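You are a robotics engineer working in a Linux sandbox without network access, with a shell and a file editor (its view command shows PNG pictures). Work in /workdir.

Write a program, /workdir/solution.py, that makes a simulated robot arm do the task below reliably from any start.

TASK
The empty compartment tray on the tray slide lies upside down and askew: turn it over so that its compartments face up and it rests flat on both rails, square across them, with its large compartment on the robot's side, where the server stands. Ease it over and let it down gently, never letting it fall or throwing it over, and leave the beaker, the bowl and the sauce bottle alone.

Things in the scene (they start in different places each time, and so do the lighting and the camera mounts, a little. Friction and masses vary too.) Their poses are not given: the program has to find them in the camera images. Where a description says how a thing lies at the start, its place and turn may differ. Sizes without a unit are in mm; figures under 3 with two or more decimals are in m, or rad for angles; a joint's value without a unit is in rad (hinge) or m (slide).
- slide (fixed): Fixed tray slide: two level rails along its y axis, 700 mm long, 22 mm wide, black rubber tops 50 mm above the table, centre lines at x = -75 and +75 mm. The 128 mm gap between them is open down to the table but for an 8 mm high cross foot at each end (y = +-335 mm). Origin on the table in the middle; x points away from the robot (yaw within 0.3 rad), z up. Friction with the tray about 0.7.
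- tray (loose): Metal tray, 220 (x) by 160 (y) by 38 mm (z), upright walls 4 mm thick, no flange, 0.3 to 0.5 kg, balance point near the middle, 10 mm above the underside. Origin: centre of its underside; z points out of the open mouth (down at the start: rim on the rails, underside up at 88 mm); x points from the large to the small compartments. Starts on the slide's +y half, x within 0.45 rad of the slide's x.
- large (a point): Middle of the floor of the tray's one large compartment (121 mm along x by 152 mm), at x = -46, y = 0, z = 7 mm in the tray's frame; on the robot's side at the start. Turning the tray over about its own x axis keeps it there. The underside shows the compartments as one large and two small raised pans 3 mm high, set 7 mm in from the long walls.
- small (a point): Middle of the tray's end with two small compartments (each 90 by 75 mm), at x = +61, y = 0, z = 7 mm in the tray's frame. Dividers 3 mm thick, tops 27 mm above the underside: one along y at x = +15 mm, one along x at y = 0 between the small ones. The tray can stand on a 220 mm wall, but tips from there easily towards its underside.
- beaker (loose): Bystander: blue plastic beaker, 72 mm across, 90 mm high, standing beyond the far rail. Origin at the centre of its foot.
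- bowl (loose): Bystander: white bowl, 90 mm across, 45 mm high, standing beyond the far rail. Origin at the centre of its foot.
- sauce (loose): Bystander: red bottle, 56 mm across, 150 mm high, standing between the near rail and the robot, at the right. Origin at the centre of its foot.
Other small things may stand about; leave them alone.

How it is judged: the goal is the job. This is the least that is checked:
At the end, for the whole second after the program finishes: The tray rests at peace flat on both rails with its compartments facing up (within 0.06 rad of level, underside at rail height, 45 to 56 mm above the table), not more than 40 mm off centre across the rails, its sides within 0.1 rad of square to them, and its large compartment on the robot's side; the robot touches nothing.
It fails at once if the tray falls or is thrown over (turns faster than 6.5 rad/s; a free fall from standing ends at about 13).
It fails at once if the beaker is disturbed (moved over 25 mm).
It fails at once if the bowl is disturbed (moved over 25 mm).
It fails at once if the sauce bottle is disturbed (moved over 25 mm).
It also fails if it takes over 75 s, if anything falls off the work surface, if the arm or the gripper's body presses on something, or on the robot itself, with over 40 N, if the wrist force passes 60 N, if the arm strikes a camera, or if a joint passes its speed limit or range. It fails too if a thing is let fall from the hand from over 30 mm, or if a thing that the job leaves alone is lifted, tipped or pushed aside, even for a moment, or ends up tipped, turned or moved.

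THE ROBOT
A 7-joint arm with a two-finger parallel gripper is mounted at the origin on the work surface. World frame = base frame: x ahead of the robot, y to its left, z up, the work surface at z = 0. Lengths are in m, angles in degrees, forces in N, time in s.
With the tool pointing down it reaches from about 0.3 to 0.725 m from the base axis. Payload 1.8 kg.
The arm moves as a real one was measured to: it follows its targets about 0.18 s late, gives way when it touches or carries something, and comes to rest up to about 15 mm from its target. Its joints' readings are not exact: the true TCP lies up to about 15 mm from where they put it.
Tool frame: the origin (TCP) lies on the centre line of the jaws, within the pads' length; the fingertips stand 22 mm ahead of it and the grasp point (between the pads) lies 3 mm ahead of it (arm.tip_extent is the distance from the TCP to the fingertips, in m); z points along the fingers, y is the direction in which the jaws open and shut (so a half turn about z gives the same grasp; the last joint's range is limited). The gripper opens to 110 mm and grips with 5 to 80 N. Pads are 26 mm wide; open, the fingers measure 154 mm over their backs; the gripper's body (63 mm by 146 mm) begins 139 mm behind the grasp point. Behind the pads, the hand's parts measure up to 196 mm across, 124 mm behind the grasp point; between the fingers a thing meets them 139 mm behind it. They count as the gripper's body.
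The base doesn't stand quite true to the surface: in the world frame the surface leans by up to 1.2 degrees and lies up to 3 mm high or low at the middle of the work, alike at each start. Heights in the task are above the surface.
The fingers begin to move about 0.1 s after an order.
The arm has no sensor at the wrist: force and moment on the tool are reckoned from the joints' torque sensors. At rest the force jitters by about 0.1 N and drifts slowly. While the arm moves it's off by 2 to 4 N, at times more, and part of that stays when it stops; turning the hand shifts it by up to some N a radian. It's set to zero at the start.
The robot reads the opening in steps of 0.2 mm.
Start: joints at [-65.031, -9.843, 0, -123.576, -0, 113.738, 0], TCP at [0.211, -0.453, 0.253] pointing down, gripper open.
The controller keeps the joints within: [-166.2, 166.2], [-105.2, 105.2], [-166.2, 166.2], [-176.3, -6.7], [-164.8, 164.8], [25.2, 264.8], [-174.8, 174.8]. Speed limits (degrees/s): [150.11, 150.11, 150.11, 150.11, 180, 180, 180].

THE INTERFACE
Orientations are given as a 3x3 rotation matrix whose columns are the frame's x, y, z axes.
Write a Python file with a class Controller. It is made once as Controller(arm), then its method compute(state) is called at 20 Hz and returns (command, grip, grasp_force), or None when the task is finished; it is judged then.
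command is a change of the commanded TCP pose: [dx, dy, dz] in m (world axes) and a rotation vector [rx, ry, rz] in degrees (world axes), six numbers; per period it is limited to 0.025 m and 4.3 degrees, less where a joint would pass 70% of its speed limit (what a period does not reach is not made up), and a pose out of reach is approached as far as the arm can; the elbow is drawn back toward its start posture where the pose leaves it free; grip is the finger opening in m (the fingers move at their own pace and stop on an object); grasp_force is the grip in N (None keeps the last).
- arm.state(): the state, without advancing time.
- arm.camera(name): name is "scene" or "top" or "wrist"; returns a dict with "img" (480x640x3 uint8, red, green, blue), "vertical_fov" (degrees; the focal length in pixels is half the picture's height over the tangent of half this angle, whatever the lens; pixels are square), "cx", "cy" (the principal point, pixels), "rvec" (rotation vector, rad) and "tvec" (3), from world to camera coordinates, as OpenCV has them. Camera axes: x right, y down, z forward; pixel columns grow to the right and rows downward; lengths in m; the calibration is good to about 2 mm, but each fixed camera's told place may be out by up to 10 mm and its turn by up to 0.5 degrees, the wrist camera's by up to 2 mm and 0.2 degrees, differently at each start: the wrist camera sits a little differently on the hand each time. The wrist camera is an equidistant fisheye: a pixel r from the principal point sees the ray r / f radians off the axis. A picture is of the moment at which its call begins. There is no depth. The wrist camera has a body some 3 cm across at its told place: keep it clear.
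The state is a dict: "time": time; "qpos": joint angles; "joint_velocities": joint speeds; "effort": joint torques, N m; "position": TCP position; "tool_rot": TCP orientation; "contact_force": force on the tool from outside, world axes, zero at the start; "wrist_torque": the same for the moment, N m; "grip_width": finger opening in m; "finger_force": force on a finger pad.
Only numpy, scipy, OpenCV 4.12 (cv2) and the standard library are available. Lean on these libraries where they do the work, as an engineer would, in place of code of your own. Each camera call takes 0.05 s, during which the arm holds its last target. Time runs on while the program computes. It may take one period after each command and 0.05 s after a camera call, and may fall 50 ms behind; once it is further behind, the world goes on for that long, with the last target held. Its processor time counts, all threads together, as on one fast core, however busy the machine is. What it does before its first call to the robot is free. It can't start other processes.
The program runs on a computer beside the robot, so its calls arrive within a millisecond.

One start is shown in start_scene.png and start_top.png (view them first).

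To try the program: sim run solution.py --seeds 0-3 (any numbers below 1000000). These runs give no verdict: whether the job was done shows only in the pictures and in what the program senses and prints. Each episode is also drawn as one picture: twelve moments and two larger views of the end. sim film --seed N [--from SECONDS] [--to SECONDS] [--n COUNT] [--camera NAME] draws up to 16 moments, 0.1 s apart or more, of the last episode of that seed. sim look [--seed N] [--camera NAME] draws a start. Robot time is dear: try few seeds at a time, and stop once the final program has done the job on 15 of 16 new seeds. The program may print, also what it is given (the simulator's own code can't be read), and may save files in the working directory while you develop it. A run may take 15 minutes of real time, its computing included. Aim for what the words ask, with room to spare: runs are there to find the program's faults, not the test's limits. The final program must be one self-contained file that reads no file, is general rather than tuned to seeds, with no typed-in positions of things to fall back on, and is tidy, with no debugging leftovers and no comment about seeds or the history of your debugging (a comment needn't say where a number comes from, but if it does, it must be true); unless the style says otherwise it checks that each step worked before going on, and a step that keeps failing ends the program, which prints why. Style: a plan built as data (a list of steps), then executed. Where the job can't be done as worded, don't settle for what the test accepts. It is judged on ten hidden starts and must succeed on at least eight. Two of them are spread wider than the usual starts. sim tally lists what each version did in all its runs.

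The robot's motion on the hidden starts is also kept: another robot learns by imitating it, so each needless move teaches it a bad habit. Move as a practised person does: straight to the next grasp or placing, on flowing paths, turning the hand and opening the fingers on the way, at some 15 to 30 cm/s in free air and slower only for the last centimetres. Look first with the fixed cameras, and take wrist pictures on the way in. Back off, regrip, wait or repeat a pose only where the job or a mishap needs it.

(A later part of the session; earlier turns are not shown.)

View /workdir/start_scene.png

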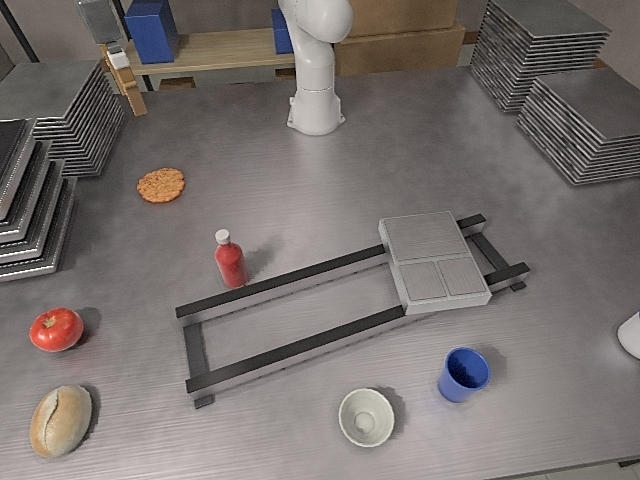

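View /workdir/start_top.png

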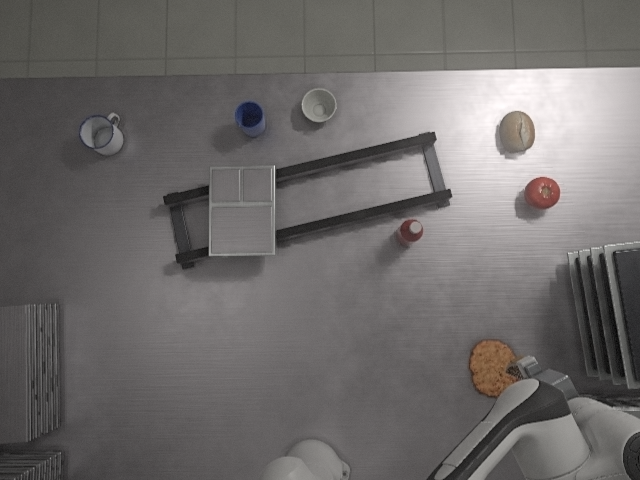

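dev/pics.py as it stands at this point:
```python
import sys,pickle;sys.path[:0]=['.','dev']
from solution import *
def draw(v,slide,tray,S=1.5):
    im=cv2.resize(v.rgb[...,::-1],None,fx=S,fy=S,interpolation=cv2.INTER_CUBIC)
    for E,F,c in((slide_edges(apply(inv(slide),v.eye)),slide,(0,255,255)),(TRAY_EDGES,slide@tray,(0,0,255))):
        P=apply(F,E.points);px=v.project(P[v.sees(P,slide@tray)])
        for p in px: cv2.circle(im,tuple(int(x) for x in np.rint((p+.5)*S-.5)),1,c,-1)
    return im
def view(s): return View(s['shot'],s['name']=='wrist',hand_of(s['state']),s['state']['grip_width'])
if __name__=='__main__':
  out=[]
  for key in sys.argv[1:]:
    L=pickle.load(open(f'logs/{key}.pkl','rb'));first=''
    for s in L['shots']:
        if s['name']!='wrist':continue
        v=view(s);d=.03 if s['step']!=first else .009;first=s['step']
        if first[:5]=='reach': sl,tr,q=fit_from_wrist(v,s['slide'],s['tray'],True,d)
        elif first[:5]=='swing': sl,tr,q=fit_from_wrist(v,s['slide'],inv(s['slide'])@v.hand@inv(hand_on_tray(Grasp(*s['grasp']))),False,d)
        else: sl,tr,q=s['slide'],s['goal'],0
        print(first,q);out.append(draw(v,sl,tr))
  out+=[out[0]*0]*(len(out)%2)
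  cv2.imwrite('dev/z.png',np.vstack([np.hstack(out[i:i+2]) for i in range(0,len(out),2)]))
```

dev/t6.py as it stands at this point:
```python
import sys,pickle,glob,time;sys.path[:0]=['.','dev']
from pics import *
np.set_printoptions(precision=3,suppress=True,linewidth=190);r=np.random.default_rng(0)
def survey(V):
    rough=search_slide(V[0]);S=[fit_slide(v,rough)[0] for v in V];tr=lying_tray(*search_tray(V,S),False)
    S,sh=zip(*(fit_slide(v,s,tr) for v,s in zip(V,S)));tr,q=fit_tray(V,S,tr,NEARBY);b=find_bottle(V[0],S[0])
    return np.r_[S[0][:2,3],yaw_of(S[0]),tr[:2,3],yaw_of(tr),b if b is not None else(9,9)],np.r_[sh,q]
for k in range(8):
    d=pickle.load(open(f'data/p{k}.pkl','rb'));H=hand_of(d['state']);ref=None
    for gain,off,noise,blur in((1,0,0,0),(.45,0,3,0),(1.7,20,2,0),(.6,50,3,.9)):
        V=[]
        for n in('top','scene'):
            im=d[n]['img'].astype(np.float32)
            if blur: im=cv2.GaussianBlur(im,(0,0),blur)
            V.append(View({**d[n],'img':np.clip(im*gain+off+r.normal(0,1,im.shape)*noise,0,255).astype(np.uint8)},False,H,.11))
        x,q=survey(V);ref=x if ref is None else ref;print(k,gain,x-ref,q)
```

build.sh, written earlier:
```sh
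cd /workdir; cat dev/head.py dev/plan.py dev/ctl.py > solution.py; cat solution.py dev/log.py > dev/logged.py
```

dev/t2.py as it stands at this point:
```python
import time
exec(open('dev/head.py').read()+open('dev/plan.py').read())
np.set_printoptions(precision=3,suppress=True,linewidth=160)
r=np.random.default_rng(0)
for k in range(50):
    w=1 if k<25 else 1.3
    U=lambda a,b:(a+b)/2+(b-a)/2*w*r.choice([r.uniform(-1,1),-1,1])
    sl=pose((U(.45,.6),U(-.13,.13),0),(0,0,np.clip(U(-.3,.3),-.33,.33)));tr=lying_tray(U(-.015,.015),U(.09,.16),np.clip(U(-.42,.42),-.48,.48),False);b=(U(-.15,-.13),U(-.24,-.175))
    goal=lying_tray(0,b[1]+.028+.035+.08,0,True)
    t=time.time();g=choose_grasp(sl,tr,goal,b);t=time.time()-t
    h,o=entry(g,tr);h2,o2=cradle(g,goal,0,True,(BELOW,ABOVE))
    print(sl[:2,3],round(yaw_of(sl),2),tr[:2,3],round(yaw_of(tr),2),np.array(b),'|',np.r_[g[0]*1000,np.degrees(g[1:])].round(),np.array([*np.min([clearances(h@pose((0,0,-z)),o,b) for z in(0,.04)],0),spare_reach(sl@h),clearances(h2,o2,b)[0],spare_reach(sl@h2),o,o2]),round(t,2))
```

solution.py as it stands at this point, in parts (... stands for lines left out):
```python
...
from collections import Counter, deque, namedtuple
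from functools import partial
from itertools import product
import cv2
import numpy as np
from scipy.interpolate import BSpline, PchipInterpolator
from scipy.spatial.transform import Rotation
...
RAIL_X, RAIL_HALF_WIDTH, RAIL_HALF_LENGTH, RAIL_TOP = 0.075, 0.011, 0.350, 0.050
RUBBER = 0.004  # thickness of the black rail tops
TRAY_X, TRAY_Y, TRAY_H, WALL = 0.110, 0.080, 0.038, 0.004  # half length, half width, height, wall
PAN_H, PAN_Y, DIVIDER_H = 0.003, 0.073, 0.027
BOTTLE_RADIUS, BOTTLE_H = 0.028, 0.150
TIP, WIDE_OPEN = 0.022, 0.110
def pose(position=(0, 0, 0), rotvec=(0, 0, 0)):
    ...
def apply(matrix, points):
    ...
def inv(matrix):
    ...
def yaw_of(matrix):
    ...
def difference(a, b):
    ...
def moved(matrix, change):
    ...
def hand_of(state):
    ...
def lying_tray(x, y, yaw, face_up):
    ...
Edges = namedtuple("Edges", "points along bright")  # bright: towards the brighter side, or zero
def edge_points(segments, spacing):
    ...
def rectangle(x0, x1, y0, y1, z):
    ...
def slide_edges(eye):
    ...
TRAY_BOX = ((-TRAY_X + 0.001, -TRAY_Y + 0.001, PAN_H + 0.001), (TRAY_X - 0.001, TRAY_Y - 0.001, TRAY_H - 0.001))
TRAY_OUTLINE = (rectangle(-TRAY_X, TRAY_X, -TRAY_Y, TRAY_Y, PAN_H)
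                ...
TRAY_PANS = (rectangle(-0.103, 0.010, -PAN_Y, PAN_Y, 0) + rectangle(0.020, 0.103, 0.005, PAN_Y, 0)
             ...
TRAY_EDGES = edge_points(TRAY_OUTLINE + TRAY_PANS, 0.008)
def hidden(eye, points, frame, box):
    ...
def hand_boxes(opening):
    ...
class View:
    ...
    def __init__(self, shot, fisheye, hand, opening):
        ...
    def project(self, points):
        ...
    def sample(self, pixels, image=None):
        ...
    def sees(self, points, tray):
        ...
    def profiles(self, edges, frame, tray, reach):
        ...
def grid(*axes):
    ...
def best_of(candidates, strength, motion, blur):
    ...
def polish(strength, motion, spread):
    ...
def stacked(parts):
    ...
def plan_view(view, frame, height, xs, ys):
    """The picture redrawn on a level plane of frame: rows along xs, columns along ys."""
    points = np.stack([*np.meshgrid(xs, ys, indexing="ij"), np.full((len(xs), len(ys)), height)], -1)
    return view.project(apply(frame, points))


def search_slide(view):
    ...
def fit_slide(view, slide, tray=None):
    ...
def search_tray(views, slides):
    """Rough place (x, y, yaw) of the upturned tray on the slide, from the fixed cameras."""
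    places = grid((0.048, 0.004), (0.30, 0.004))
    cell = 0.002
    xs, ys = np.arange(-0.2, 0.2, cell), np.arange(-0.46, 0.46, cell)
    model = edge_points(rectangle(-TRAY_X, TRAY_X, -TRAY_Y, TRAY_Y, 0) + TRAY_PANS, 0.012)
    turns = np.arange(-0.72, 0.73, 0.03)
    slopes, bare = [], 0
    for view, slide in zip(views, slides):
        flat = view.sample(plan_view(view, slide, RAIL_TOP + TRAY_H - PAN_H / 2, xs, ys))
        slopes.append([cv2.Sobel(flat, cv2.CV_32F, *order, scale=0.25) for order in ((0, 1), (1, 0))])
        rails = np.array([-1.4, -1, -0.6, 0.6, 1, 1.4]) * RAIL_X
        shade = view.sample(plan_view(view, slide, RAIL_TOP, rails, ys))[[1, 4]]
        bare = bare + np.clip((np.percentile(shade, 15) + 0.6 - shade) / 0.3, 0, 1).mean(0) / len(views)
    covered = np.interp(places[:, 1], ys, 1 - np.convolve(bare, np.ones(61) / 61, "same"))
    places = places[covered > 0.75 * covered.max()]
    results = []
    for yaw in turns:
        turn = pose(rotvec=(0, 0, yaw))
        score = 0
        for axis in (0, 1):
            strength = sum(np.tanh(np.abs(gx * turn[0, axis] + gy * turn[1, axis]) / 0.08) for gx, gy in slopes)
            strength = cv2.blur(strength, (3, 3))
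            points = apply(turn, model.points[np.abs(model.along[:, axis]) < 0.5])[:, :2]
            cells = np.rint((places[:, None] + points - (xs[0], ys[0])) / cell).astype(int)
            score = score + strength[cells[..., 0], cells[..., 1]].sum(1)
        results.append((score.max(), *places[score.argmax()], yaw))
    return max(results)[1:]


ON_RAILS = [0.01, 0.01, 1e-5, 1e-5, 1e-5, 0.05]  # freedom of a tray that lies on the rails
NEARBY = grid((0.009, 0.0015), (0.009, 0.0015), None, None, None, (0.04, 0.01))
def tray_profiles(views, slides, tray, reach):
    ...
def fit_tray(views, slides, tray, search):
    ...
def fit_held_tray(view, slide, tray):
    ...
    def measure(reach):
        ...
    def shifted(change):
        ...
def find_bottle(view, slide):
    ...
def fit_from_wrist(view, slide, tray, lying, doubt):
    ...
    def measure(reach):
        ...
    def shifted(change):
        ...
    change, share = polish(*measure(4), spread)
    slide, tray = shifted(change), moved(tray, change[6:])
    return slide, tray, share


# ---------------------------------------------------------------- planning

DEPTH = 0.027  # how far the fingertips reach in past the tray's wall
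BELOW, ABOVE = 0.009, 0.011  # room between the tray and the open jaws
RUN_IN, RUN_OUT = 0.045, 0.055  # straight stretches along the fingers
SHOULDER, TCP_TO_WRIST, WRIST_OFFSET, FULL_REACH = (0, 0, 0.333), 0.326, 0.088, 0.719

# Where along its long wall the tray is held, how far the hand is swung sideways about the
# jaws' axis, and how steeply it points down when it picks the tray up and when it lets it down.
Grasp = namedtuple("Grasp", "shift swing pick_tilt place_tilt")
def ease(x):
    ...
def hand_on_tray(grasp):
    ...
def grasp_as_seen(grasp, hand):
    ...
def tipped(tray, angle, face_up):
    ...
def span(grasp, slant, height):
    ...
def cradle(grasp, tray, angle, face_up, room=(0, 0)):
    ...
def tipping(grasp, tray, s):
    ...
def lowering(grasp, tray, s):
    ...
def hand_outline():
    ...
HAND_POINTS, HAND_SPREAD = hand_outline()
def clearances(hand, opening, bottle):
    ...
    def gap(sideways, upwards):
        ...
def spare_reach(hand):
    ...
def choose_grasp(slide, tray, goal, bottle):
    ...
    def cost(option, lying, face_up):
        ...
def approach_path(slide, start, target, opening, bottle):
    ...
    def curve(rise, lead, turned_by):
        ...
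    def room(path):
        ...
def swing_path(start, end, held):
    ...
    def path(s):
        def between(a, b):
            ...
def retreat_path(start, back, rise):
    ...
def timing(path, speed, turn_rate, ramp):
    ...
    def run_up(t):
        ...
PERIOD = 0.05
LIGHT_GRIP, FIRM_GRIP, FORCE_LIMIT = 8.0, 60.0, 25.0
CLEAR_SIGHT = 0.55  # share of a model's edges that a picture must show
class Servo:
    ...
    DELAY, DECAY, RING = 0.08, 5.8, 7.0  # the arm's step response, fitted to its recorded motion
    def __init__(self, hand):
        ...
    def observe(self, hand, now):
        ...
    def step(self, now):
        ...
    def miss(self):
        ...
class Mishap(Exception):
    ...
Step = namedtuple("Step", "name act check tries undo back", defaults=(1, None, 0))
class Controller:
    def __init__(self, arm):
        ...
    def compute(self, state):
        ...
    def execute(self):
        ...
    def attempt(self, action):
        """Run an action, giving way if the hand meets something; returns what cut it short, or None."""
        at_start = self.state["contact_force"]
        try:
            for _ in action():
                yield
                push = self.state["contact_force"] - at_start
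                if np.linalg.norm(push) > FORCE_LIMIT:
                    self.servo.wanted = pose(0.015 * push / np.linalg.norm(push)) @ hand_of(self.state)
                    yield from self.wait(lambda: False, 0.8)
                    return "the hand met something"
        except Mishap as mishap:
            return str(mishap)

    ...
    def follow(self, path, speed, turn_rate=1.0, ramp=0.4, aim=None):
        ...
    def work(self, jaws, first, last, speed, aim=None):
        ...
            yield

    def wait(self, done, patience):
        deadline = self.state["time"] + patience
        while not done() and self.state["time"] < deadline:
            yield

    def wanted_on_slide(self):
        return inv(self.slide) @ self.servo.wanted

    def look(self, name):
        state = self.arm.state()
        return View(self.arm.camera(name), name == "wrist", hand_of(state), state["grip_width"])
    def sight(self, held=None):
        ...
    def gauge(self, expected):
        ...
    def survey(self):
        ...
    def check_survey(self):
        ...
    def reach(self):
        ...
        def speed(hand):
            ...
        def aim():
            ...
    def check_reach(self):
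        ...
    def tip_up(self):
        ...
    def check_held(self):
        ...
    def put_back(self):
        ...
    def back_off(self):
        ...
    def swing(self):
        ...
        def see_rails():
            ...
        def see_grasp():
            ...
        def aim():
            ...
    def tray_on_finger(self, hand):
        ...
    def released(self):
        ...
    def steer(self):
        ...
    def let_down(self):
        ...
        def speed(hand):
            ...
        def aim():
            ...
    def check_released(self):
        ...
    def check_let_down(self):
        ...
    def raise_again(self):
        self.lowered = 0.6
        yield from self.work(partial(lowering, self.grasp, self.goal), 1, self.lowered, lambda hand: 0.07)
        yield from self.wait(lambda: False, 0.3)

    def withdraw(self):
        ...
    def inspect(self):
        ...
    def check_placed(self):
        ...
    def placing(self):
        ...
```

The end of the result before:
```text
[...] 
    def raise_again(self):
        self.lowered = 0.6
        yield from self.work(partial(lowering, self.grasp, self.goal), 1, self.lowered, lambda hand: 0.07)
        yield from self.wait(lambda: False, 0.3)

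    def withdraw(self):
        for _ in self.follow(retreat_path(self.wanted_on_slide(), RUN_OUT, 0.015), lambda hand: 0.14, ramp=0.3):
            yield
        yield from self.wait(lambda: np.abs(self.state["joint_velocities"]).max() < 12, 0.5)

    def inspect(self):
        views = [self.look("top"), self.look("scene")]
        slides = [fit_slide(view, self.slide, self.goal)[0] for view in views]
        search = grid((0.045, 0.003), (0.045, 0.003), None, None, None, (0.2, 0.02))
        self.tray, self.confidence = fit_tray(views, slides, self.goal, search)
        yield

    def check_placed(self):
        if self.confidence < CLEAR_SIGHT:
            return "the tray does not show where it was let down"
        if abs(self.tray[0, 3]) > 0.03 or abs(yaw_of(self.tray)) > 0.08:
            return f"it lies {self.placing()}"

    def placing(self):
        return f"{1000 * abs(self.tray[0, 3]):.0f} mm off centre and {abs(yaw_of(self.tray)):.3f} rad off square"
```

```bash
cd /workdir; cat > dev/t8.py <<'E'
import sys,pickle,glob,os;sys.path[:0]=['.','dev']
from pics import *
np.set_printoptions(precision=1,suppress=True,linewidth=190)
for f in sorted(glob.glob('logs/*.pkl'),key=os.path.getmtime):
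    L=pickle.load(open(f,'rb'));log=L['log'];s=[x for x in L['shots'] if x['step'][:5]=='swing'][0];T=s['slide']@s['tray']
    X=[l['st'] for l in log if l['step'][:5]=='tip t'];i=next(i for i,x in enumerate(X) if x['finger_force']>.05)
    gap=lambda x,P:x['grip_width']/2-abs(apply(inv(hand_of(x)),P)[1])
    P=apply(T,(s['grasp'][0],.08,.038));e=L['shots'][-1];G=e['slide']@e['goal'];Y=[l['st'] for l in log if l['step'][:5] in('let t','withd')];j=max(i for i,x in enumerate(Y) if x['finger_force']>.05)
    Q=apply(G,(e['grasp'][0],.075,0))
    v=np.array([l['st']['position'] for l in log]);t=np.array([l['st']['time'] for l in log]);sp=np.linalg.norm(np.diff(v,axis=0),axis=1)/np.diff(t)
    print(f[5:12],'pick: model gap at touch',np.array([gap(X[i-1],P),gap(X[i],P)])*1000,'at entry',round(gap(X[2],P)*1000,1),'| place: at leave',np.array([gap(Y[j],Q),gap(Y[j+1],Q)])*1000,'then',np.array([gap(y,Q) for y in Y[j+3::3]])*1000,'vmax',sp.max().round(2),'gaps',np.diff(t)[np.diff(t)>.101][1:]*1000)
E
python3 dev/t8.py
```

```text
-0.0657 pick: model gap at touch [-1.2 -4.8] at entry 8.4 | place: at leave [-8.5 -4.5] then [ -0.    4.1   4.3   4.    4.5   5.6   7.4  10.4   7.9  -3.3 -17.9 -26.8 -29.5 -30.6] vmax 0.35 gaps []
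-0.0370 pick: model gap at touch [-0.6 -6. ] at entry 11.9 | place: at leave [-18.3 -15. ] then [-11.7  -5.2   4.1   8.4   7.   -0.6  -2.7  -7.4] vmax 0.35 gaps [150.]
-0.0464 pick: model gap at touch [-1.6 -4.5] at entry 6.6 | place: at leave [-4.9 -2.6] then [-0.4  1.6  5.1  9.3  7.3] vmax 0.28 gaps [150.]
-0.0475 pick: model gap at touch [-1.3 -4.5] at entry 8.4 | place: at leave [-4.8 -1.6] then [ 2.3  4.6  6.8 10.6  8.7] vmax 0.27 gaps [150.]
-0.0213 pick: model gap at touch [ 0.8 -1.7] at entry 8.8 | place: at leave [-4.9 -1.6] then [ 2.6  5.2  7.1 11.2  9.4] vmax 0.27 gaps [150.]
-0.0600 pick: model gap at touch [-0.2 -3.5] at entry 10.2 | place: at leave [-9.9 -6.5] then [-1.9  3.3  5.9  7.1 10.2 11.2  6.4] vmax 0.29 gaps [150.]
-0.0614 pick: model gap at touch [-2.7 -6.5] at entry 9.5 | place: at leave [-6.  -2.9] then [1.5 4.4 6.5 9.4 7.9 2.9] vmax 0.3 gaps [225.]
-0.0132 pick: model gap at touch [ 0.7 -2.9] at entry 9.5 | place: at leave [-7.7 -4.9] then [-1.4  1.8  5.   8.   5.4 -0.6 -2.5] vmax 0.29 gaps [150.]
-0.0421 pick: model gap at touch [-0.8 -3.9] at entry 7.7 | place: at leave [-1.9  0.1] then [ 1.9  4.1  7.1 14.2 15.9] vmax 0.28 gaps [216.7]
-0.0667 pick: model gap at touch [-0.6 -3.6] at entry 8.4 | place: at leave [-7.2 -4.8] then [-2.4  1.7  5.5  7.7 13.2 13.4  4.  -5.1] vmax 0.28 gaps [208.4]
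-0.0488 pick: model gap at touch [ 0.3 -2.8] at entry 8.1 | place: at leave [-3.3 -1.2] then [ 2.2  6.   7.  10.4 12.   6.6] vmax 0.24 gaps [216.7]
```

```bash
cd /workdir; python3 - <<'E'
def rep(a,b):
    global c
    assert a in c,a
    c=c.replace(a,b)
c=open('dev/head.py').read()
rep('''        rails = np.array([-1.4, -1, -0.6, 0.6, 1, 1.4]) * RAIL_X
        shade = view.sample(plan_view(view, slide, RAIL_TOP, rails, ys))[[1, 4]]
''','''        shade = view.sample(plan_view(view, slide, RAIL_TOP, (-RAIL_X, RAIL_X), ys))
''')
rep('"""The picture redrawn on a level plane of frame: rows along xs, columns along ys."""','"""Pixels of a grid on a level plane of frame: rows along xs, columns along ys."""')
rep('''    """Rough place (x, y, yaw) of the upturned tray on the slide, from the fixed cameras."""''','''    """Rough place (x, y, yaw) of the upturned tray: its outline, looked for where the rails are covered."""''')
open('dev/head.py','w').write(c)
c=open('dev/plan.py').read()
rep('DEPTH = 0.027  # how far the fingertips reach in past the tray\'s wall','DEPTH = 0.027  # how far the fingertips reach in past the wall; much deeper, the tray can pivot in the jaws')
open('dev/plan.py','w').write(c)
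c=open('dev/ctl.py').read()
rep('''    def wanted_on_slide(''','''    def pause(self, seconds):
        yield from self.wait(lambda: False, seconds)

    def wanted_on_slide(''')
rep('self.wait(lambda: False, 0.8)','self.pause(0.8)');rep('self.wait(lambda: False, 0.3)','self.pause(0.3)')
open('dev/ctl.py','w').write(c)
E
sh dev/build.sh; sed -n '1,/^# -* doing/p' solution.py; python3 dev/t6.py | head -4; sim run solution.py --seeds 2000-2003
```

```text
"""Turn the compartment tray over on the tray slide, in one grasp.

The hand reaches round the tray's long wall between the rails, tips it up until it lies along the
fingers, clamps it, swings it through under the hand, sets its far edge on the rails and lets
the held edge down on the lower finger. Lengths are in m, angles in rad; poses are 4x4 matrices.
"""
from collections import Counter, deque, namedtuple
from functools import partial
from itertools import product

import cv2
import numpy as np
from scipy.interpolate import BSpline, PchipInterpolator
from scipy.spatial.transform import Rotation

cv2.setNumThreads(1)

RAIL_X, RAIL_HALF_WIDTH, RAIL_HALF_LENGTH, RAIL_TOP = 0.075, 0.011, 0.350, 0.050
RUBBER = 0.004  # thickness of the black rail tops
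TRAY_X, TRAY_Y, TRAY_H, WALL = 0.110, 0.080, 0.038, 0.004  # half length, half width, height, wall
PAN_H, PAN_Y, DIVIDER_H = 0.003, 0.073, 0.027
BOTTLE_RADIUS, BOTTLE_H = 0.028, 0.150
TIP, WIDE_OPEN = 0.022, 0.110


# ---------------------------------------------------------------- poses

def pose(position=(0, 0, 0), rotvec=(0, 0, 0)):
    matrix = np.eye(4)
    matrix[:3, :3] = cv2.Rodrigues(np.array(rotvec, float))[0]
    matrix[:3, 3] = position
    return matrix


def apply(matrix, points):
    return np.asarray(points) @ matrix[:3, :3].T + matrix[:3, 3]


def inv(matrix):
    return np.linalg.inv(matrix)


def yaw_of(matrix):
    return np.arctan2(matrix[1, 0], matrix[0, 0])


def difference(a, b):
    """Shift and turn, in world axes, that take pose b to pose a."""
    return np.r_[a[:3, 3] - b[:3, 3], Rotation.from_matrix(a[:3, :3] @ b[:3, :3].T).as_rotvec()]


def moved(matrix, change):
    """The pose shifted by change[:3] and turned about its origin by change[3:], in world axes."""
    result = pose(matrix[:3, 3] + change[:3], change[3:])
    result[:3, :3] = result[:3, :3] @ matrix[:3, :3]
    return result


def hand_of(state):
    hand = pose(state["position"])
    hand[:3, :3] = state["tool_rot"]
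    return hand


def lying_tray(x, y, yaw, face_up):
    """Pose, in the slide's frame, of a tray that rests on the rails."""
    if face_up:
        return pose((x, y, RAIL_TOP), (0, 0, yaw))
    return pose((x, y, RAIL_TOP + TRAY_H), (0, 0, yaw)) @ pose(rotvec=(np.pi, 0, 0))


# ---------------------------------------------------------------- seeing

Edges = namedtuple("Edges", "points along bright")  # bright: towards the brighter side, or zero


def edge_points(segments, spacing):
    points, along, bright = [], [], []
    for start, end, side in segments:
        start, end = np.array(start, float), np.array(end, float)
        length = np.linalg.norm(end - start)
        count = max(3, round(length / spacing))
        for share in (np.arange(count) + 0.5) / count:
            points.append(start + share * (end - start))
            along.append((end - start) / length)
            bright.append(side)
    return Edges(np.array(points), np.array(along), np.array(bright, float))


def rectangle(x0, x1, y0, y1, z):
    corners = [(x0, y0, z), (x1, y0, z), (x1, y1, z), (x0, y1, z)]
    return [(corners[i - 1], corners[i], (0, 0, 0)) for i in range(4)]


def slide_edges(eye):
    """Outline of the black rail tops as seen from the point eye, in the slide's frame."""
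    segments = []
    for centre, side in product((-RAIL_X, RAIL_X), (-1, 1)):
        x, y = centre + side * RAIL_HALF_WIDTH, side * RAIL_HALF_LENGTH
        z = RAIL_TOP - RUBBER * (side * (eye[0] - x) > 0)
        segments.append(((x, -RAIL_HALF_LENGTH, z), (x, RAIL_HALF_LENGTH, z), (side, 0, 0)))
        z = RAIL_TOP - RUBBER * (side * (eye[1] - y) > 0)
        segments.append(((centre - RAIL_HALF_WIDTH, y, z), (centre + RAIL_HALF_WIDTH, y, z), (0, side, 0)))
    return edge_points(segments, 0.014)


TRAY_BOX = ((-TRAY_X + 0.001, -TRAY_Y + 0.001, PAN_H + 0.001), (TRAY_X - 0.001, TRAY_Y - 0.001, TRAY_H - 0.001))
TRAY_OUTLINE = (rectangle(-TRAY_X, TRAY_X, -TRAY_Y, TRAY_Y, PAN_H)
                + rectangle(-TRAY_X, TRAY_X, -TRAY_Y, TRAY_Y, TRAY_H)
                + rectangle(WALL - TRAY_X, TRAY_X - WALL, WALL - TRAY_Y, TRAY_Y - WALL, TRAY_H)
                + [((x, y, PAN_H), (x, y, TRAY_H), (0, 0, 0))
                   for x, y in product((-TRAY_X, TRAY_X), (-TRAY_Y, TRAY_Y))])
TRAY_PANS = (rectangle(-0.103, 0.010, -PAN_Y, PAN_Y, 0) + rectangle(0.020, 0.103, 0.005, PAN_Y, 0)
             + rectangle(0.020, 0.103, -PAN_Y, -0.005, 0))
TRAY_EDGES = edge_points(TRAY_OUTLINE + TRAY_PANS, 0.008)


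def hidden(eye, points, frame, box):
    """Which of the points the box, given in frame, hides from the eye."""
    to_box = inv(frame)
    origin = apply(to_box, eye)
    rays = apply(to_box, points) - origin + 1e-12
    low, high = (np.array(box[0]) - origin) / rays, (np.array(box[1]) - origin) / rays
    enter, leave = np.minimum(low, high).max(1), np.maximum(low, high).min(1)
    return (enter < leave) & (enter < 1) & (leave > 0)


def hand_boxes(opening):
    """Boxes round the gripper's body and its fingers, in the tool frame."""
    boxes = [((-0.036, -0.105, -0.200), (0.036, 0.105, -0.133))]
    for side, (back, front, thickness) in product((-1, 1), ((-0.030, 0.025, 0.020), (-0.135, -0.030, 0.047))):
        inner, outer = side * (opening / 2 - 0.003), side * (opening / 2 + thickness)
        boxes.append(((-0.016, min(inner, outer), back), (0.016, max(inner, outer), front)))
    return boxes


class View:
    """One picture with its camera, and the hand's place when it was taken."""

    def __init__(self, shot, fisheye, hand, opening):
        self.rgb, self.fisheye, self.hand, self.opening = shot["img"], fisheye, hand, opening
        self.focal = self.rgb.shape[0] / 2 / np.tan(np.radians(shot["vertical_fov"]) / 2)
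        self.centre = np.array([shot["cx"], shot["cy"]])
        self.to_camera = pose(shot["tvec"], shot["rvec"])
        self.eye = inv(self.to_camera)[:3, 3]
        grey = cv2.cvtColor(self.rgb, cv2.COLOR_RGB2GRAY).astype(np.float32)
        self.shade = cv2.log(cv2.GaussianBlur(grey, (0, 0), 0.7) + 12)

    def project(self, points):
        p = apply(self.to_camera, points)
        if self.fisheye:
            radius = np.hypot(p[..., 0], p[..., 1]) + 1e-12
            scale = np.arctan2(radius, p[..., 2]) / radius
        else:
            scale = 1 / p[..., 2]
        return p[..., :2] * (self.focal * scale)[..., None] + self.centre

    def sample(self, pixels, image=None):
        return cv2.remap(self.shade if image is None else image, pixels.astype(np.float32), None,
                         cv2.INTER_LINEAR, borderMode=cv2.BORDER_REPLICATE)

    def sees(self, points, tray):
        pixels = self.project(points)
        seen = np.all((pixels > 4) & (pixels < np.array(self.shade.shape[::-1]) - 5), axis=1)
        for box in hand_boxes(self.opening):
            seen &= ~hidden(self.eye, points, self.hand, box)
        if tray is not None:
            seen &= ~hidden(self.eye, points, tray, TRAY_BOX)
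        return seen

    def profiles(self, edges, frame, tray, reach):
        """Edge strength (0 to 1) across each visible model edge, in half pixels out to +-reach.

        Also returns how far each edge moves across itself per shift and turn of frame.
        """
        points = apply(frame, edges.points)
        seen = self.sees(points, tray)
        if not seen.any():
            return np.zeros((0, 4 * reach + 1)), np.zeros((0, 6))
        points, rot = points[seen], frame[:3, :3]
        pixels = self.project(points)
        slope = np.stack([self.project(points + 1e-5 * axis) - pixels for axis in np.eye(3)], 2) / 1e-5
        along = np.einsum("nij,nj->ni", slope, edges.along[seen] @ rot.T)
        along /= np.linalg.norm(along, axis=1, keepdims=True)
        across = along[:, ::-1] * (1, -1)
        shift = np.einsum("ni,nij->nj", across, slope)
        sign = np.sign(np.sum(shift * (edges.bright[seen] @ rot.T), 1))[:, None]
        line = pixels[:, None] + across[:, None] * np.arange(-reach - 1, reach + 1.1, 0.5)[:, None]
        shade = sum(self.sample(line + k * along[:, None]) for k in (-1.5, 0, 1.5)) / 3
        step = shade[:, 4:] - shade[:, :-4]
        step = np.where(sign == 0, np.abs(step) / 0.08, np.maximum(sign * step, 0) / 0.3)
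        return step / (1 + step), np.hstack([shift, np.cross(points - frame[:3, 3], shift)])


def grid(*axes):
    """All combinations of (half range, step) per axis; None holds an axis at zero."""
    ticks = [[0.0] if a is None else np.arange(-a[0], a[0] + a[1] / 2, a[1]) for a in axes]
    return np.stack(np.meshgrid(*ticks, indexing="ij"), -1).reshape(-1, len(axes)).astype(np.float32)


def best_of(candidates, strength, motion, blur):
    """The candidate change that puts the model's edges on the strongest picture edges."""
    width = strength.shape[1]
    table = cv2.GaussianBlur(strength.astype(np.float32), (0, 1), 2 * blur)
    table[:, [0, -1]] = 0
    columns = (candidates @ (2 * motion.T).astype(np.float32) + width / 2).astype(np.int32)
    scores = table.ravel()[np.clip(columns, 0, width - 1) + width * np.arange(len(table), dtype=np.int32)].sum(1)
    return candidates[np.argmax(scores)].astype(float)


def polish(strength, motion, spread):
    """Robust least-squares change towards the nearest picture edges, and the share that fit."""
    offsets = (np.arange(strength.shape[1]) - strength.shape[1] // 2) / 2
    peaks = strength * (strength >= cv2.dilate(strength, np.ones((1, 3)))) * (strength > 0.2)
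    peaks[:, [0, -1]] = 0
    change, rows = np.zeros(motion.shape[1]), np.arange(len(peaks))
    for scale in (2.5, 2.0, 1.5, 1.0, 1.0, 0.8):
        votes = peaks / (1 + ((offsets - (motion @ change)[:, None]) / scale) ** 2) ** 2
        found = votes.argmax(1)
        weighted = motion.T * votes[rows, found]
        change = np.linalg.solve(weighted @ motion + np.diag(np.power(spread, -2.0)), weighted @ offsets[found])
    fits = (np.abs(offsets[found] - motion @ change) < 1.5) & (peaks[rows, found] > 0)
    return change, fits.sum() / max(len(fits), 30)


def stacked(parts):
    return tuple(np.vstack(column) for column in zip(*parts))


def plan_view(view, frame, height, xs, ys):
    """Pixels of a grid on a level plane of frame: rows along xs, columns along ys."""
    points = np.stack([*np.meshgrid(xs, ys, indexing="ij"), np.full((len(xs), len(ys)), height)], -1)
    return view.project(apply(frame, points))


def search_slide(view):
    """Rough pose of the slide: two dark bars, looked for over the whole reach of the arm."""
    cell = 0.005
    xs, ys = np.arange(0.05, 1.0, cell), np.arange(-0.7, 0.7, cell)
    bars = np.zeros((45, 153), np.float32)
    for centre in (-RAIL_X, RAIL_X):
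        rows = np.abs((np.arange(45) - 22) * cell - centre) < RAIL_HALF_WIDTH
        bars[rows, 6:-6] = 1
    template = cv2.blur(bars, (9, 9), borderType=cv2.BORDER_CONSTANT) - bars
    flat = view.sample(plan_view(view, np.eye(4), RAIL_TOP, xs, ys))
    flat = np.clip(flat - cv2.blur(flat, (15, 15)), -0.3, 0.1)
    middle = ((len(ys) - 1) / 2, (len(xs) - 1) / 2)
    results = []
    for yaw in np.arange(-0.52, 0.53, 0.04):
        warp = cv2.getRotationMatrix2D(middle, -np.degrees(yaw), 1)
        _, score, _, corner = cv2.minMaxLoc(
            cv2.matchTemplate(cv2.warpAffine(flat, warp, flat.shape[::-1]), template, cv2.TM_CCORR))
        column, row = cv2.invertAffineTransform(warp) @ (corner[0] + 76, corner[1] + 22, 1)
        results.append((score, xs[0] + row * cell, ys[0] + column * cell, yaw))
    _, x, y, yaw = max(results)
    return pose((x, y, 0), (0, 0, yaw))


def fit_slide(view, slide, tray=None):
    """The slide's pose as one fixed camera sees it, which takes up that camera's own error."""
    edges = slide_edges(apply(inv(slide), view.eye))
    tray = None if tray is None else slide @ tray
    candidates = grid((0.036, 0.003), (0.036, 0.003), None, None, None, (0.03, 0.01))
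    slide = moved(slide, best_of(candidates, *view.profiles(edges, slide, tray, 28), 1.0))
    for _ in range(2):
        change, share = polish(*view.profiles(edges, slide, tray, 5), [0.02, 0.02, 0.004, 0.008, 0.008, 0.05])
        slide = moved(slide, change)
    return slide, share


def search_tray(views, slides):
    """Rough place (x, y, yaw) of the upturned tray: its outline, looked for where the rails are covered."""
    places = grid((0.048, 0.004), (0.30, 0.004))
    cell = 0.002
    xs, ys = np.arange(-0.2, 0.2, cell), np.arange(-0.46, 0.46, cell)
    model = edge_points(rectangle(-TRAY_X, TRAY_X, -TRAY_Y, TRAY_Y, 0) + TRAY_PANS, 0.012)
    turns = np.arange(-0.72, 0.73, 0.03)
    slopes, bare = [], 0
    for view, slide in zip(views, slides):
        flat = view.sample(plan_view(view, slide, RAIL_TOP + TRAY_H - PAN_H / 2, xs, ys))
        slopes.append([cv2.Sobel(flat, cv2.CV_32F, *order, scale=0.25) for order in ((0, 1), (1, 0))])
        shade = view.sample(plan_view(view, slide, RAIL_TOP, (-RAIL_X, RAIL_X), ys))
        bare = bare + np.clip((np.percentile(shade, 15) + 0.6 - shade) / 0.3, 0, 1).mean(0) / len(views)
    covered = np.interp(places[:, 1], ys, 1 - np.convolve(bare, np.ones(61) / 61, "same"))
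    places = places[covered > 0.75 * covered.max()]
    results = []
    for yaw in turns:
        turn = pose(rotvec=(0, 0, yaw))
        score = 0
        for axis in (0, 1):
            strength = sum(np.tanh(np.abs(gx * turn[0, axis] + gy * turn[1, axis]) / 0.08) for gx, gy in slopes)
            strength = cv2.blur(strength, (3, 3))
            points = apply(turn, model.points[np.abs(model.along[:, axis]) < 0.5])[:, :2]
            cells = np.rint((places[:, None] + points - (xs[0], ys[0])) / cell).astype(int)
            score = score + strength[cells[..., 0], cells[..., 1]].sum(1)
        results.append((score.max(), *places[score.argmax()], yaw))
    return max(results)[1:]


ON_RAILS = [0.01, 0.01, 1e-5, 1e-5, 1e-5, 0.05]  # freedom of a tray that lies on the rails
NEARBY = grid((0.009, 0.0015), (0.009, 0.0015), None, None, None, (0.04, 0.01))


def tray_profiles(views, slides, tray, reach):
    """The tray's edge profiles in all views, for shifts and turns along the slide's axes."""
    parts = []
    for view, slide in zip(views, slides):
        strength, motion = view.profiles(TRAY_EDGES, slide @ tray, slide @ tray, reach)
        parts.append((strength, motion @ np.kron(np.eye(2), slide[:3, :3])))
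    return stacked(parts)


def fit_tray(views, slides, tray, search):
    """Pose of the lying tray in the slide's frame, fitted to the views, and the share of edges found."""
    tray = moved(tray, best_of(search, *tray_profiles(views, slides, tray, 36), 0.7))
    change, share = polish(*tray_profiles(views, slides, tray, 4), ON_RAILS)
    return moved(tray, change), share


def fit_held_tray(view, slide, tray):
    """Pose of the raised tray in the slide's frame; it may have shifted, and turned in its own plane."""
    def measure(reach):
        strength, motion = tray_profiles([view], [slide], tray, reach)
        return strength, np.column_stack([motion[:, :2], motion[:, 3:] @ tray[:3, 2]])

    def shifted(change):
        return moved(tray, np.r_[change[:2], 0, change[2] * tray[:3, 2]])

    tray = shifted(best_of(grid((0.027, 0.003), (0.033, 0.003), (0.2, 0.025)), *measure(28), 0.7))
    change, share = polish(*measure(4), [0.01, 0.01, 0.05])
    return shifted(change), share


def find_bottle(view, slide):
    """Place (x, y), in the slide's frame, of the nearest red thing on the robot's side of the rails."""
    cell = 0.003
    xs, ys = np.arange(-0.30, -RAIL_X, cell), np.arange(-0.42, 0.42, cell)
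    r, g, b = np.moveaxis(view.sample(plan_view(view, slide, BOTTLE_H / 2, xs, ys), view.rgb).astype(float), 2, 0)
    red = (r - g > 0.045 * (r + g + b + 20)) & (g - b < 0.4 * (r - g))
    _, _, stats, centres = cv2.connectedComponentsWithStats(red.astype(np.uint8))
    blobs = [np.array([xs[0] + row * cell, ys[0] + column * cell])
             for (column, row), area in zip(centres[1:], stats[1:, cv2.CC_STAT_AREA]) if area > 50]
    return min(blobs, key=np.linalg.norm, default=None)


def fit_from_wrist(view, slide, tray, lying, doubt):
    """Slide and tray as the wrist camera sees them, searched for within doubt of the guess.

    A lying tray is fitted together with the rails; a held one only hides parts of them.
    Returns the slide, the tray in the slide's frame and the share of edges found.
    """
    def measure(reach):
        placed = slide @ tray
        strength, motion = view.profiles(slide_edges(apply(inv(slide), view.eye)), slide, placed, reach)
        motion[:, 3:] += np.cross(slide[:3, 3] - placed[:3, 3], motion[:, :3])
        parts = [(strength, np.hstack([motion, 0 * motion]))]
        if lying:
            strength, motion = view.profiles(TRAY_EDGES, placed, placed, reach)
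            parts.append((strength, np.hstack([motion, motion @ np.kron(np.eye(2), slide[:3, :3])])))
        return stacked(parts)

    def shifted(change):
        return moved(slide @ tray, change[:6]) @ inv(tray)

    axis = (doubt, doubt / 6)
    strength, motion = measure(round(20 + 1000 * doubt))
    slide = shifted(best_of(grid(axis, axis if lying else None, axis, None, None, None),
                            strength, motion[:, :6], 60 * doubt))
    spread = [0.01, 0.01 if lying else 0.002, 0.01, 0.01, 0.01, 0.01, 0.002, 0.002, 1e-5, 1e-5, 1e-5, 0.01]
    change, _ = polish(*measure(7), spread)
    slide, tray = shifted(change), moved(tray, change[6:])
    if lying:
        tray = moved(tray, best_of(NEARBY, *tray_profiles([view], [slide], tray, 20), 1.0))
    change, share = polish(*measure(4), spread)
    slide, tray = shifted(change), moved(tray, change[6:])
    return slide, tray, share


# ---------------------------------------------------------------- planning

DEPTH = 0.027  # how far the fingertips reach in past the wall; much deeper, the tray can pivot in the jaws
BELOW, ABOVE = 0.009, 0.011  # room between the tray and the open jaws
RUN_IN, RUN_OUT = 0.045, 0.055  # straight stretches along the fingers
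SHOULDER, TCP_TO_WRIST, WRIST_OFFSET, FULL_REACH = (0, 0, 0.333), 0.326, 0.088, 0.719

# Where along its long wall the tray is held, how far the hand is swung sideways about the
# jaws' axis, and how steeply it points down when it picks the tray up and when it lets it down.
Grasp = namedtuple("Grasp", "shift swing pick_tilt place_tilt")


def ease(x):
    x = np.clip(x, 0, 1)
    return x * x * (3 - 2 * x)


def hand_on_tray(grasp):
    """Pose of the tool in the tray's frame, with the tray lying along the fingers."""
    tips = pose((grasp.shift, TRAY_Y - DEPTH, TRAY_H / 2), (np.pi / 2, 0, 0))
    return tips @ pose(rotvec=(0, grasp.swing, 0)) @ pose((0, 0, -TIP))


def grasp_as_seen(grasp, hand):
    """The grasp corrected to a measured pose of the tool in the tray's frame."""
    return grasp._replace(shift=apply(hand, (0, 0, TIP))[0], swing=np.arcsin(hand[0, 2]))


def tipped(tray, angle, face_up):
    """The lying tray with its held (+y) wall raised by angle, turning on its far edge."""
    pivot = (0, -PAN_Y, 0) if face_up else (0, -TRAY_Y, TRAY_H)
    return tray @ pose(pivot, (angle if face_up else -angle, 0, 0)) @ pose(np.negative(pivot))


def span(grasp, slant, height):
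    """Jaw opening that spans a surface of the given height, lying at slant to the fingers."""
    return height / np.cos(slant) + (DEPTH + 0.013 * abs(np.sin(grasp.swing))) * np.tan(slant)


def cradle(grasp, tray, angle, face_up, room=(0, 0)):
    """Hand pose and opening that keep the held edge of the tipped tray on the lower finger.

    The hand keeps its tilt whatever the tray's angle; room is left below and above the tray.
    """
    tilt = grasp.place_tilt if face_up else grasp.pick_tilt
    slant = tilt - angle
    aligned = tipped(tray, tilt, face_up)
    hand = aligned @ hand_on_tray(grasp)
    if face_up:
        edge, up = (0, PAN_Y, 0), hand[:3, 1]
        width = max(TRAY_H, span(grasp, slant, DIVIDER_H) - (TRAY_Y - PAN_Y) * np.tan(slant))
    else:
        edge, up = (0, TRAY_Y, TRAY_H), -hand[:3, 1]
        width = span(grasp, slant, TRAY_H)
    opening = width + sum(room)
    hand[:3, 3] += apply(tipped(tray, angle, face_up), edge) - apply(aligned, edge)
    hand[:3, 3] += up * ((opening - TRAY_H) / 2 - room[0])
    return hand, opening


def tipping(grasp, tray, s):
    """Hand pose and opening as the jaws close in and tip the upturned tray, for s from 0 to 1."""
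    room = (BELOW * (1 - ease(s / 0.2)), ABOVE * (1 - ease(s / 0.35)))
    return cradle(grasp, tray, grasp.pick_tilt * max(s - 0.1, 0) / 0.9, False, room)


def lowering(grasp, tray, s):
    """Hand pose and opening as the face-up tray is let down and released, for s from 0 to 1."""
    room = (BELOW * ease((s - 0.8) / 0.2), ABOVE * s)
    return cradle(grasp, tray, grasp.place_tilt * max(1 - s / 0.9, 0), True, room)


def hand_outline():
    """Points on the hand and wrist (tool frame, jaws shut), and how each moves with the opening."""
    rows = []
    for side, x in product((-1, 1), (-1, 0, 1)):
        rows += [(0.014 * x, side * np.interp(z, (-0.1, -0.045), (0.043, 0.022)), z, side / 2)
                 for z in np.linspace(-0.136, TIP, 12)]
        rows += [(0.032 * x, side * y, z, 0) for y, z in product((0.04, 0.073), np.linspace(-0.215, -0.136, 6))]
    for turn, z in product(np.arange(12) * np.pi / 6, np.linspace(-0.40, -0.22, 10)):
        rows.append((0.052 * np.cos(turn), 0.052 * np.sin(turn), z, 0))
    rows = np.array(rows)
    return rows[:, :3], np.outer(rows[:, 3], (0, 1, 0))


HAND_POINTS, HAND_SPREAD = hand_outline()


def clearances(hand, opening, bottle):
    """Room between the hand, posed in the slide's frame, and the rails and the bottle."""
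    x, y, z = apply(hand, HAND_POINTS + opening * HAND_SPREAD).T

    def gap(sideways, upwards):
        return (np.hypot(np.maximum(sideways, 0), np.maximum(upwards, 0))
                + np.minimum(np.maximum(sideways, upwards), 0)).min()

    radial = np.hypot(x - bottle[0], y - bottle[1])
    return (gap(np.abs(np.abs(x) - RAIL_X) - RAIL_HALF_WIDTH, z - RAIL_TOP),
            gap(radial - BOTTLE_RADIUS, z - BOTTLE_H))


def spare_reach(hand):
    """How much further the arm could stretch, with the hand at this pose in the world."""
    x, y, z = apply(inv(hand), SHOULDER)
    return FULL_REACH - np.hypot(np.hypot(x, y) - WRIST_OFFSET, z + TCP_TO_WRIST)


def choose_grasp(slide, tray, goal, bottle):
    """The plainest grasp that keeps clear of the rails and the bottle and within easy reach."""
    def cost(option, lying, face_up):
        hand, opening = cradle(option, lying, 0, face_up, (BELOW, ABOVE))
        poses = [hand @ pose((0, 0, -back)) for back in (0, RUN_IN)]
        rails, sauce = np.min([clearances(p, opening, bottle) for p in poses], 0)
        wanting = np.array([0.020 - rails, 0.036 - sauce, 0.035 - spare_reach(slide @ poses[1])])
        return np.sum((np.maximum(wanting, 0) / (0.010, 0.012, 0.018)) ** 2) + option.pick_tilt + option.place_tilt

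    options = []
    for shift, swing in product(np.arange(-3, 4) * 0.012, np.arange(-2, 3) * 0.14):
        pick, pick_tilt = min((cost(Grasp(shift, swing, t, 0), tray, False), t) for t in np.radians((32, 38, 44)))
        place, place_tilt = min((cost(Grasp(shift, swing, 0, t), goal, True), t) for t in np.radians((26, 32, 38, 44)))
        awkward = (shift / 0.04) ** 2 + 1.5 * abs(swing)
        options.append((pick + place + awkward, Grasp(shift, swing, pick_tilt, place_tilt)))
    return min(options)[1]


def approach_path(slide, start, target, opening, bottle):
    """The lowest smooth curve (slide frame) into the grasp that clears the bottle and stays in reach."""
    end, back = target[:3, 3], -target[:3, 2]
    turn = difference(start, target)[3:]

    def curve(rise, lead, turned_by):
        over = end + lead * RUN_IN * back + (0, 0, rise)
        midway = (start[:3, 3] + over) / 2
        midway[2] = max(midway[2], min(start[2, 3], over[2]) + rise / 3)
        points = [start[:3, 3], midway, over, end + 1.5 * RUN_IN * back, end + 0.8 * RUN_IN * back, end]
        spline = BSpline([0, 0, 0, 0, 0.55, 0.78, 1, 1, 1, 1], points, 3)
        return lambda s: moved(target, np.r_[spline(s) - end, turn * (1 - min(s / turned_by, 1)) ** 1.5])

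    def room(path):
        least = 0.025
        for s in np.linspace(0.1, 0.9, 21):
            hand, unsighted = path(s), 1 - ease((s - 0.4) / 0.3)
            least = min(least, clearances(hand, opening, bottle)[1] - 0.025 * unsighted, spare_reach(slide @ hand))
        return least

    shapes = product(np.arange(0.04, 0.25, 0.04), (3, 1.5), (0.7, 0.85))
    best, most = None, -np.inf
    for path in (curve(*shape) for shape in shapes):
        least = room(path)
        if least > most + 0.001:
            best, most = path, least
        if most >= 0.024:
            break
    return best


def swing_path(start, end, held):
    """Hand poses (slide frame) that roll the tray from pose start to pose end, swinging under the hand."""
    far_edge, near_edge = (0, -TRAY_Y, TRAY_H / 2), (0, TRAY_Y, TRAY_H / 2)
    rolls = [np.arctan2(p[2, 1], p[2, 2]) % (2 * np.pi) for p in (start, end)]

    def path(s):
        def between(a, b):
            return a + s * (b - a)

        yaw = yaw_of(start) + ease(s / 0.8) * (yaw_of(end) - yaw_of(start))
        tray = pose(rotvec=(0, 0, yaw)) @ pose(rotvec=(between(*rolls), 0, 0))
        tray[:2, 3] = (between(apply(start, near_edge), apply(end, near_edge)) - apply(tray, near_edge))[:2]
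        height = between(apply(start, far_edge), apply(end, far_edge))[2] + 0.030 * np.sin(np.pi * s)
        tray[2, 3] = height - apply(tray, far_edge)[2]
        return tray @ held

    return path


def retreat_path(start, back, rise):
    """Straight back along the fingers, then curving upwards."""
    return lambda s: pose((0, 0, rise * max(2 * s - 1, 0) ** 2)) @ start @ pose((0, 0, -back * s * (1.8 - 0.8 * s)))


def timing(path, speed, turn_rate, ramp):
    """Duration of a path, and its parameter as a function of time, starting and ending at rest."""
    marks = np.linspace(0, 1, 41)
    poses = [path(s) for s in marks]
    steps = np.array([difference(b, a) for a, b in zip(poses, poses[1:])])
    spans = np.hypot(np.linalg.norm(steps[:, :3], axis=1) / [speed(p) for p in poses[1:]],
                     np.linalg.norm(steps[:, 3:], axis=1) / turn_rate)
    clock = np.r_[0, np.cumsum(spans + 1e-5)]
    progress = PchipInterpolator(clock, marks)
    duration = clock[-1] + ramp

    def run_up(t):
        x = np.clip(t / ramp, 0, 1)
        return ramp * x ** 3 * (1 - x / 2) + max(t - ramp, 0)

    return duration, lambda t: float(progress(np.clip(run_up(t) - run_up(t - clock[-1]), 0, clock[-1])))


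# ---------------------------------------------------------------- doing
0 1 [0. 0. 0. 0. 0. 0. 0. 0.] [0.934 0.976 0.974]
0 0.45 [ 0.    -0.    -0.    -0.    -0.     0.001  0.001  0.001] [0.904 0.976 0.974]
0 1.7 [-0.     0.     0.    -0.    -0.     0.002 -0.001  0.   ] [0.922 0.976 0.898]
0 0.6 [-0.    -0.     0.     0.    -0.    -0.001  0.001  0.003] [0.741 0.97  0.818]
seed 2000: ran (13.01 s, 0.21 s of it while the program computed)
  peaks (forces smoothed over 0.04 s; joint_speed as a share of its limit): {'wrist_N': 4.23, 'joint_speed': 0.31}
  printed:
    Done: the tray lies face up on the rails, 3 mm off centre and 0.000 rad off square.
seed 2001: ran (13.53 s, 0.23 s of it while the program computed)
  peaks (forces smoothed over 0.04 s; joint_speed as a share of its limit): {'wrist_N': 5.21, 'joint_speed': 0.39}
  printed:
    Done: the tray lies face up on the rails, 3 mm off centre and 0.005 rad off square.
seed 2002: ran (12.45 s, 0.2 s of it while the program computed)
  peaks (forces smoothed over 0.04 s; joint_speed as a share of its limit): {'wrist_N': 4.27, 'joint_speed': 0.36}
  printed:
    Done: the tray lies face up on the rails, 2 mm off centre and 0.031 rad off square.
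seed 2003: ran (13.57 s, 0.32 s of it while the program computed)
  peaks (forces smoothed over 0.04 s; joint_speed as a share of its limit): {'wrist_N': 4.54, 'joint_speed': 0.29}
  printed:
    Done: the tray lies face up on the rails, 1 mm off centre and 0.001 rad off square.
seed 2000 drawn, picture: /workdir/pics/film_29_2000.png
seed 2001 drawn, picture: /workdir/pics/film_29_2001.png
seed 2002 drawn, picture: /workdir/pics/film_29_2002.png
seed 2003 drawn, picture: /workdir/pics/film_29_2003.png
4 run
```

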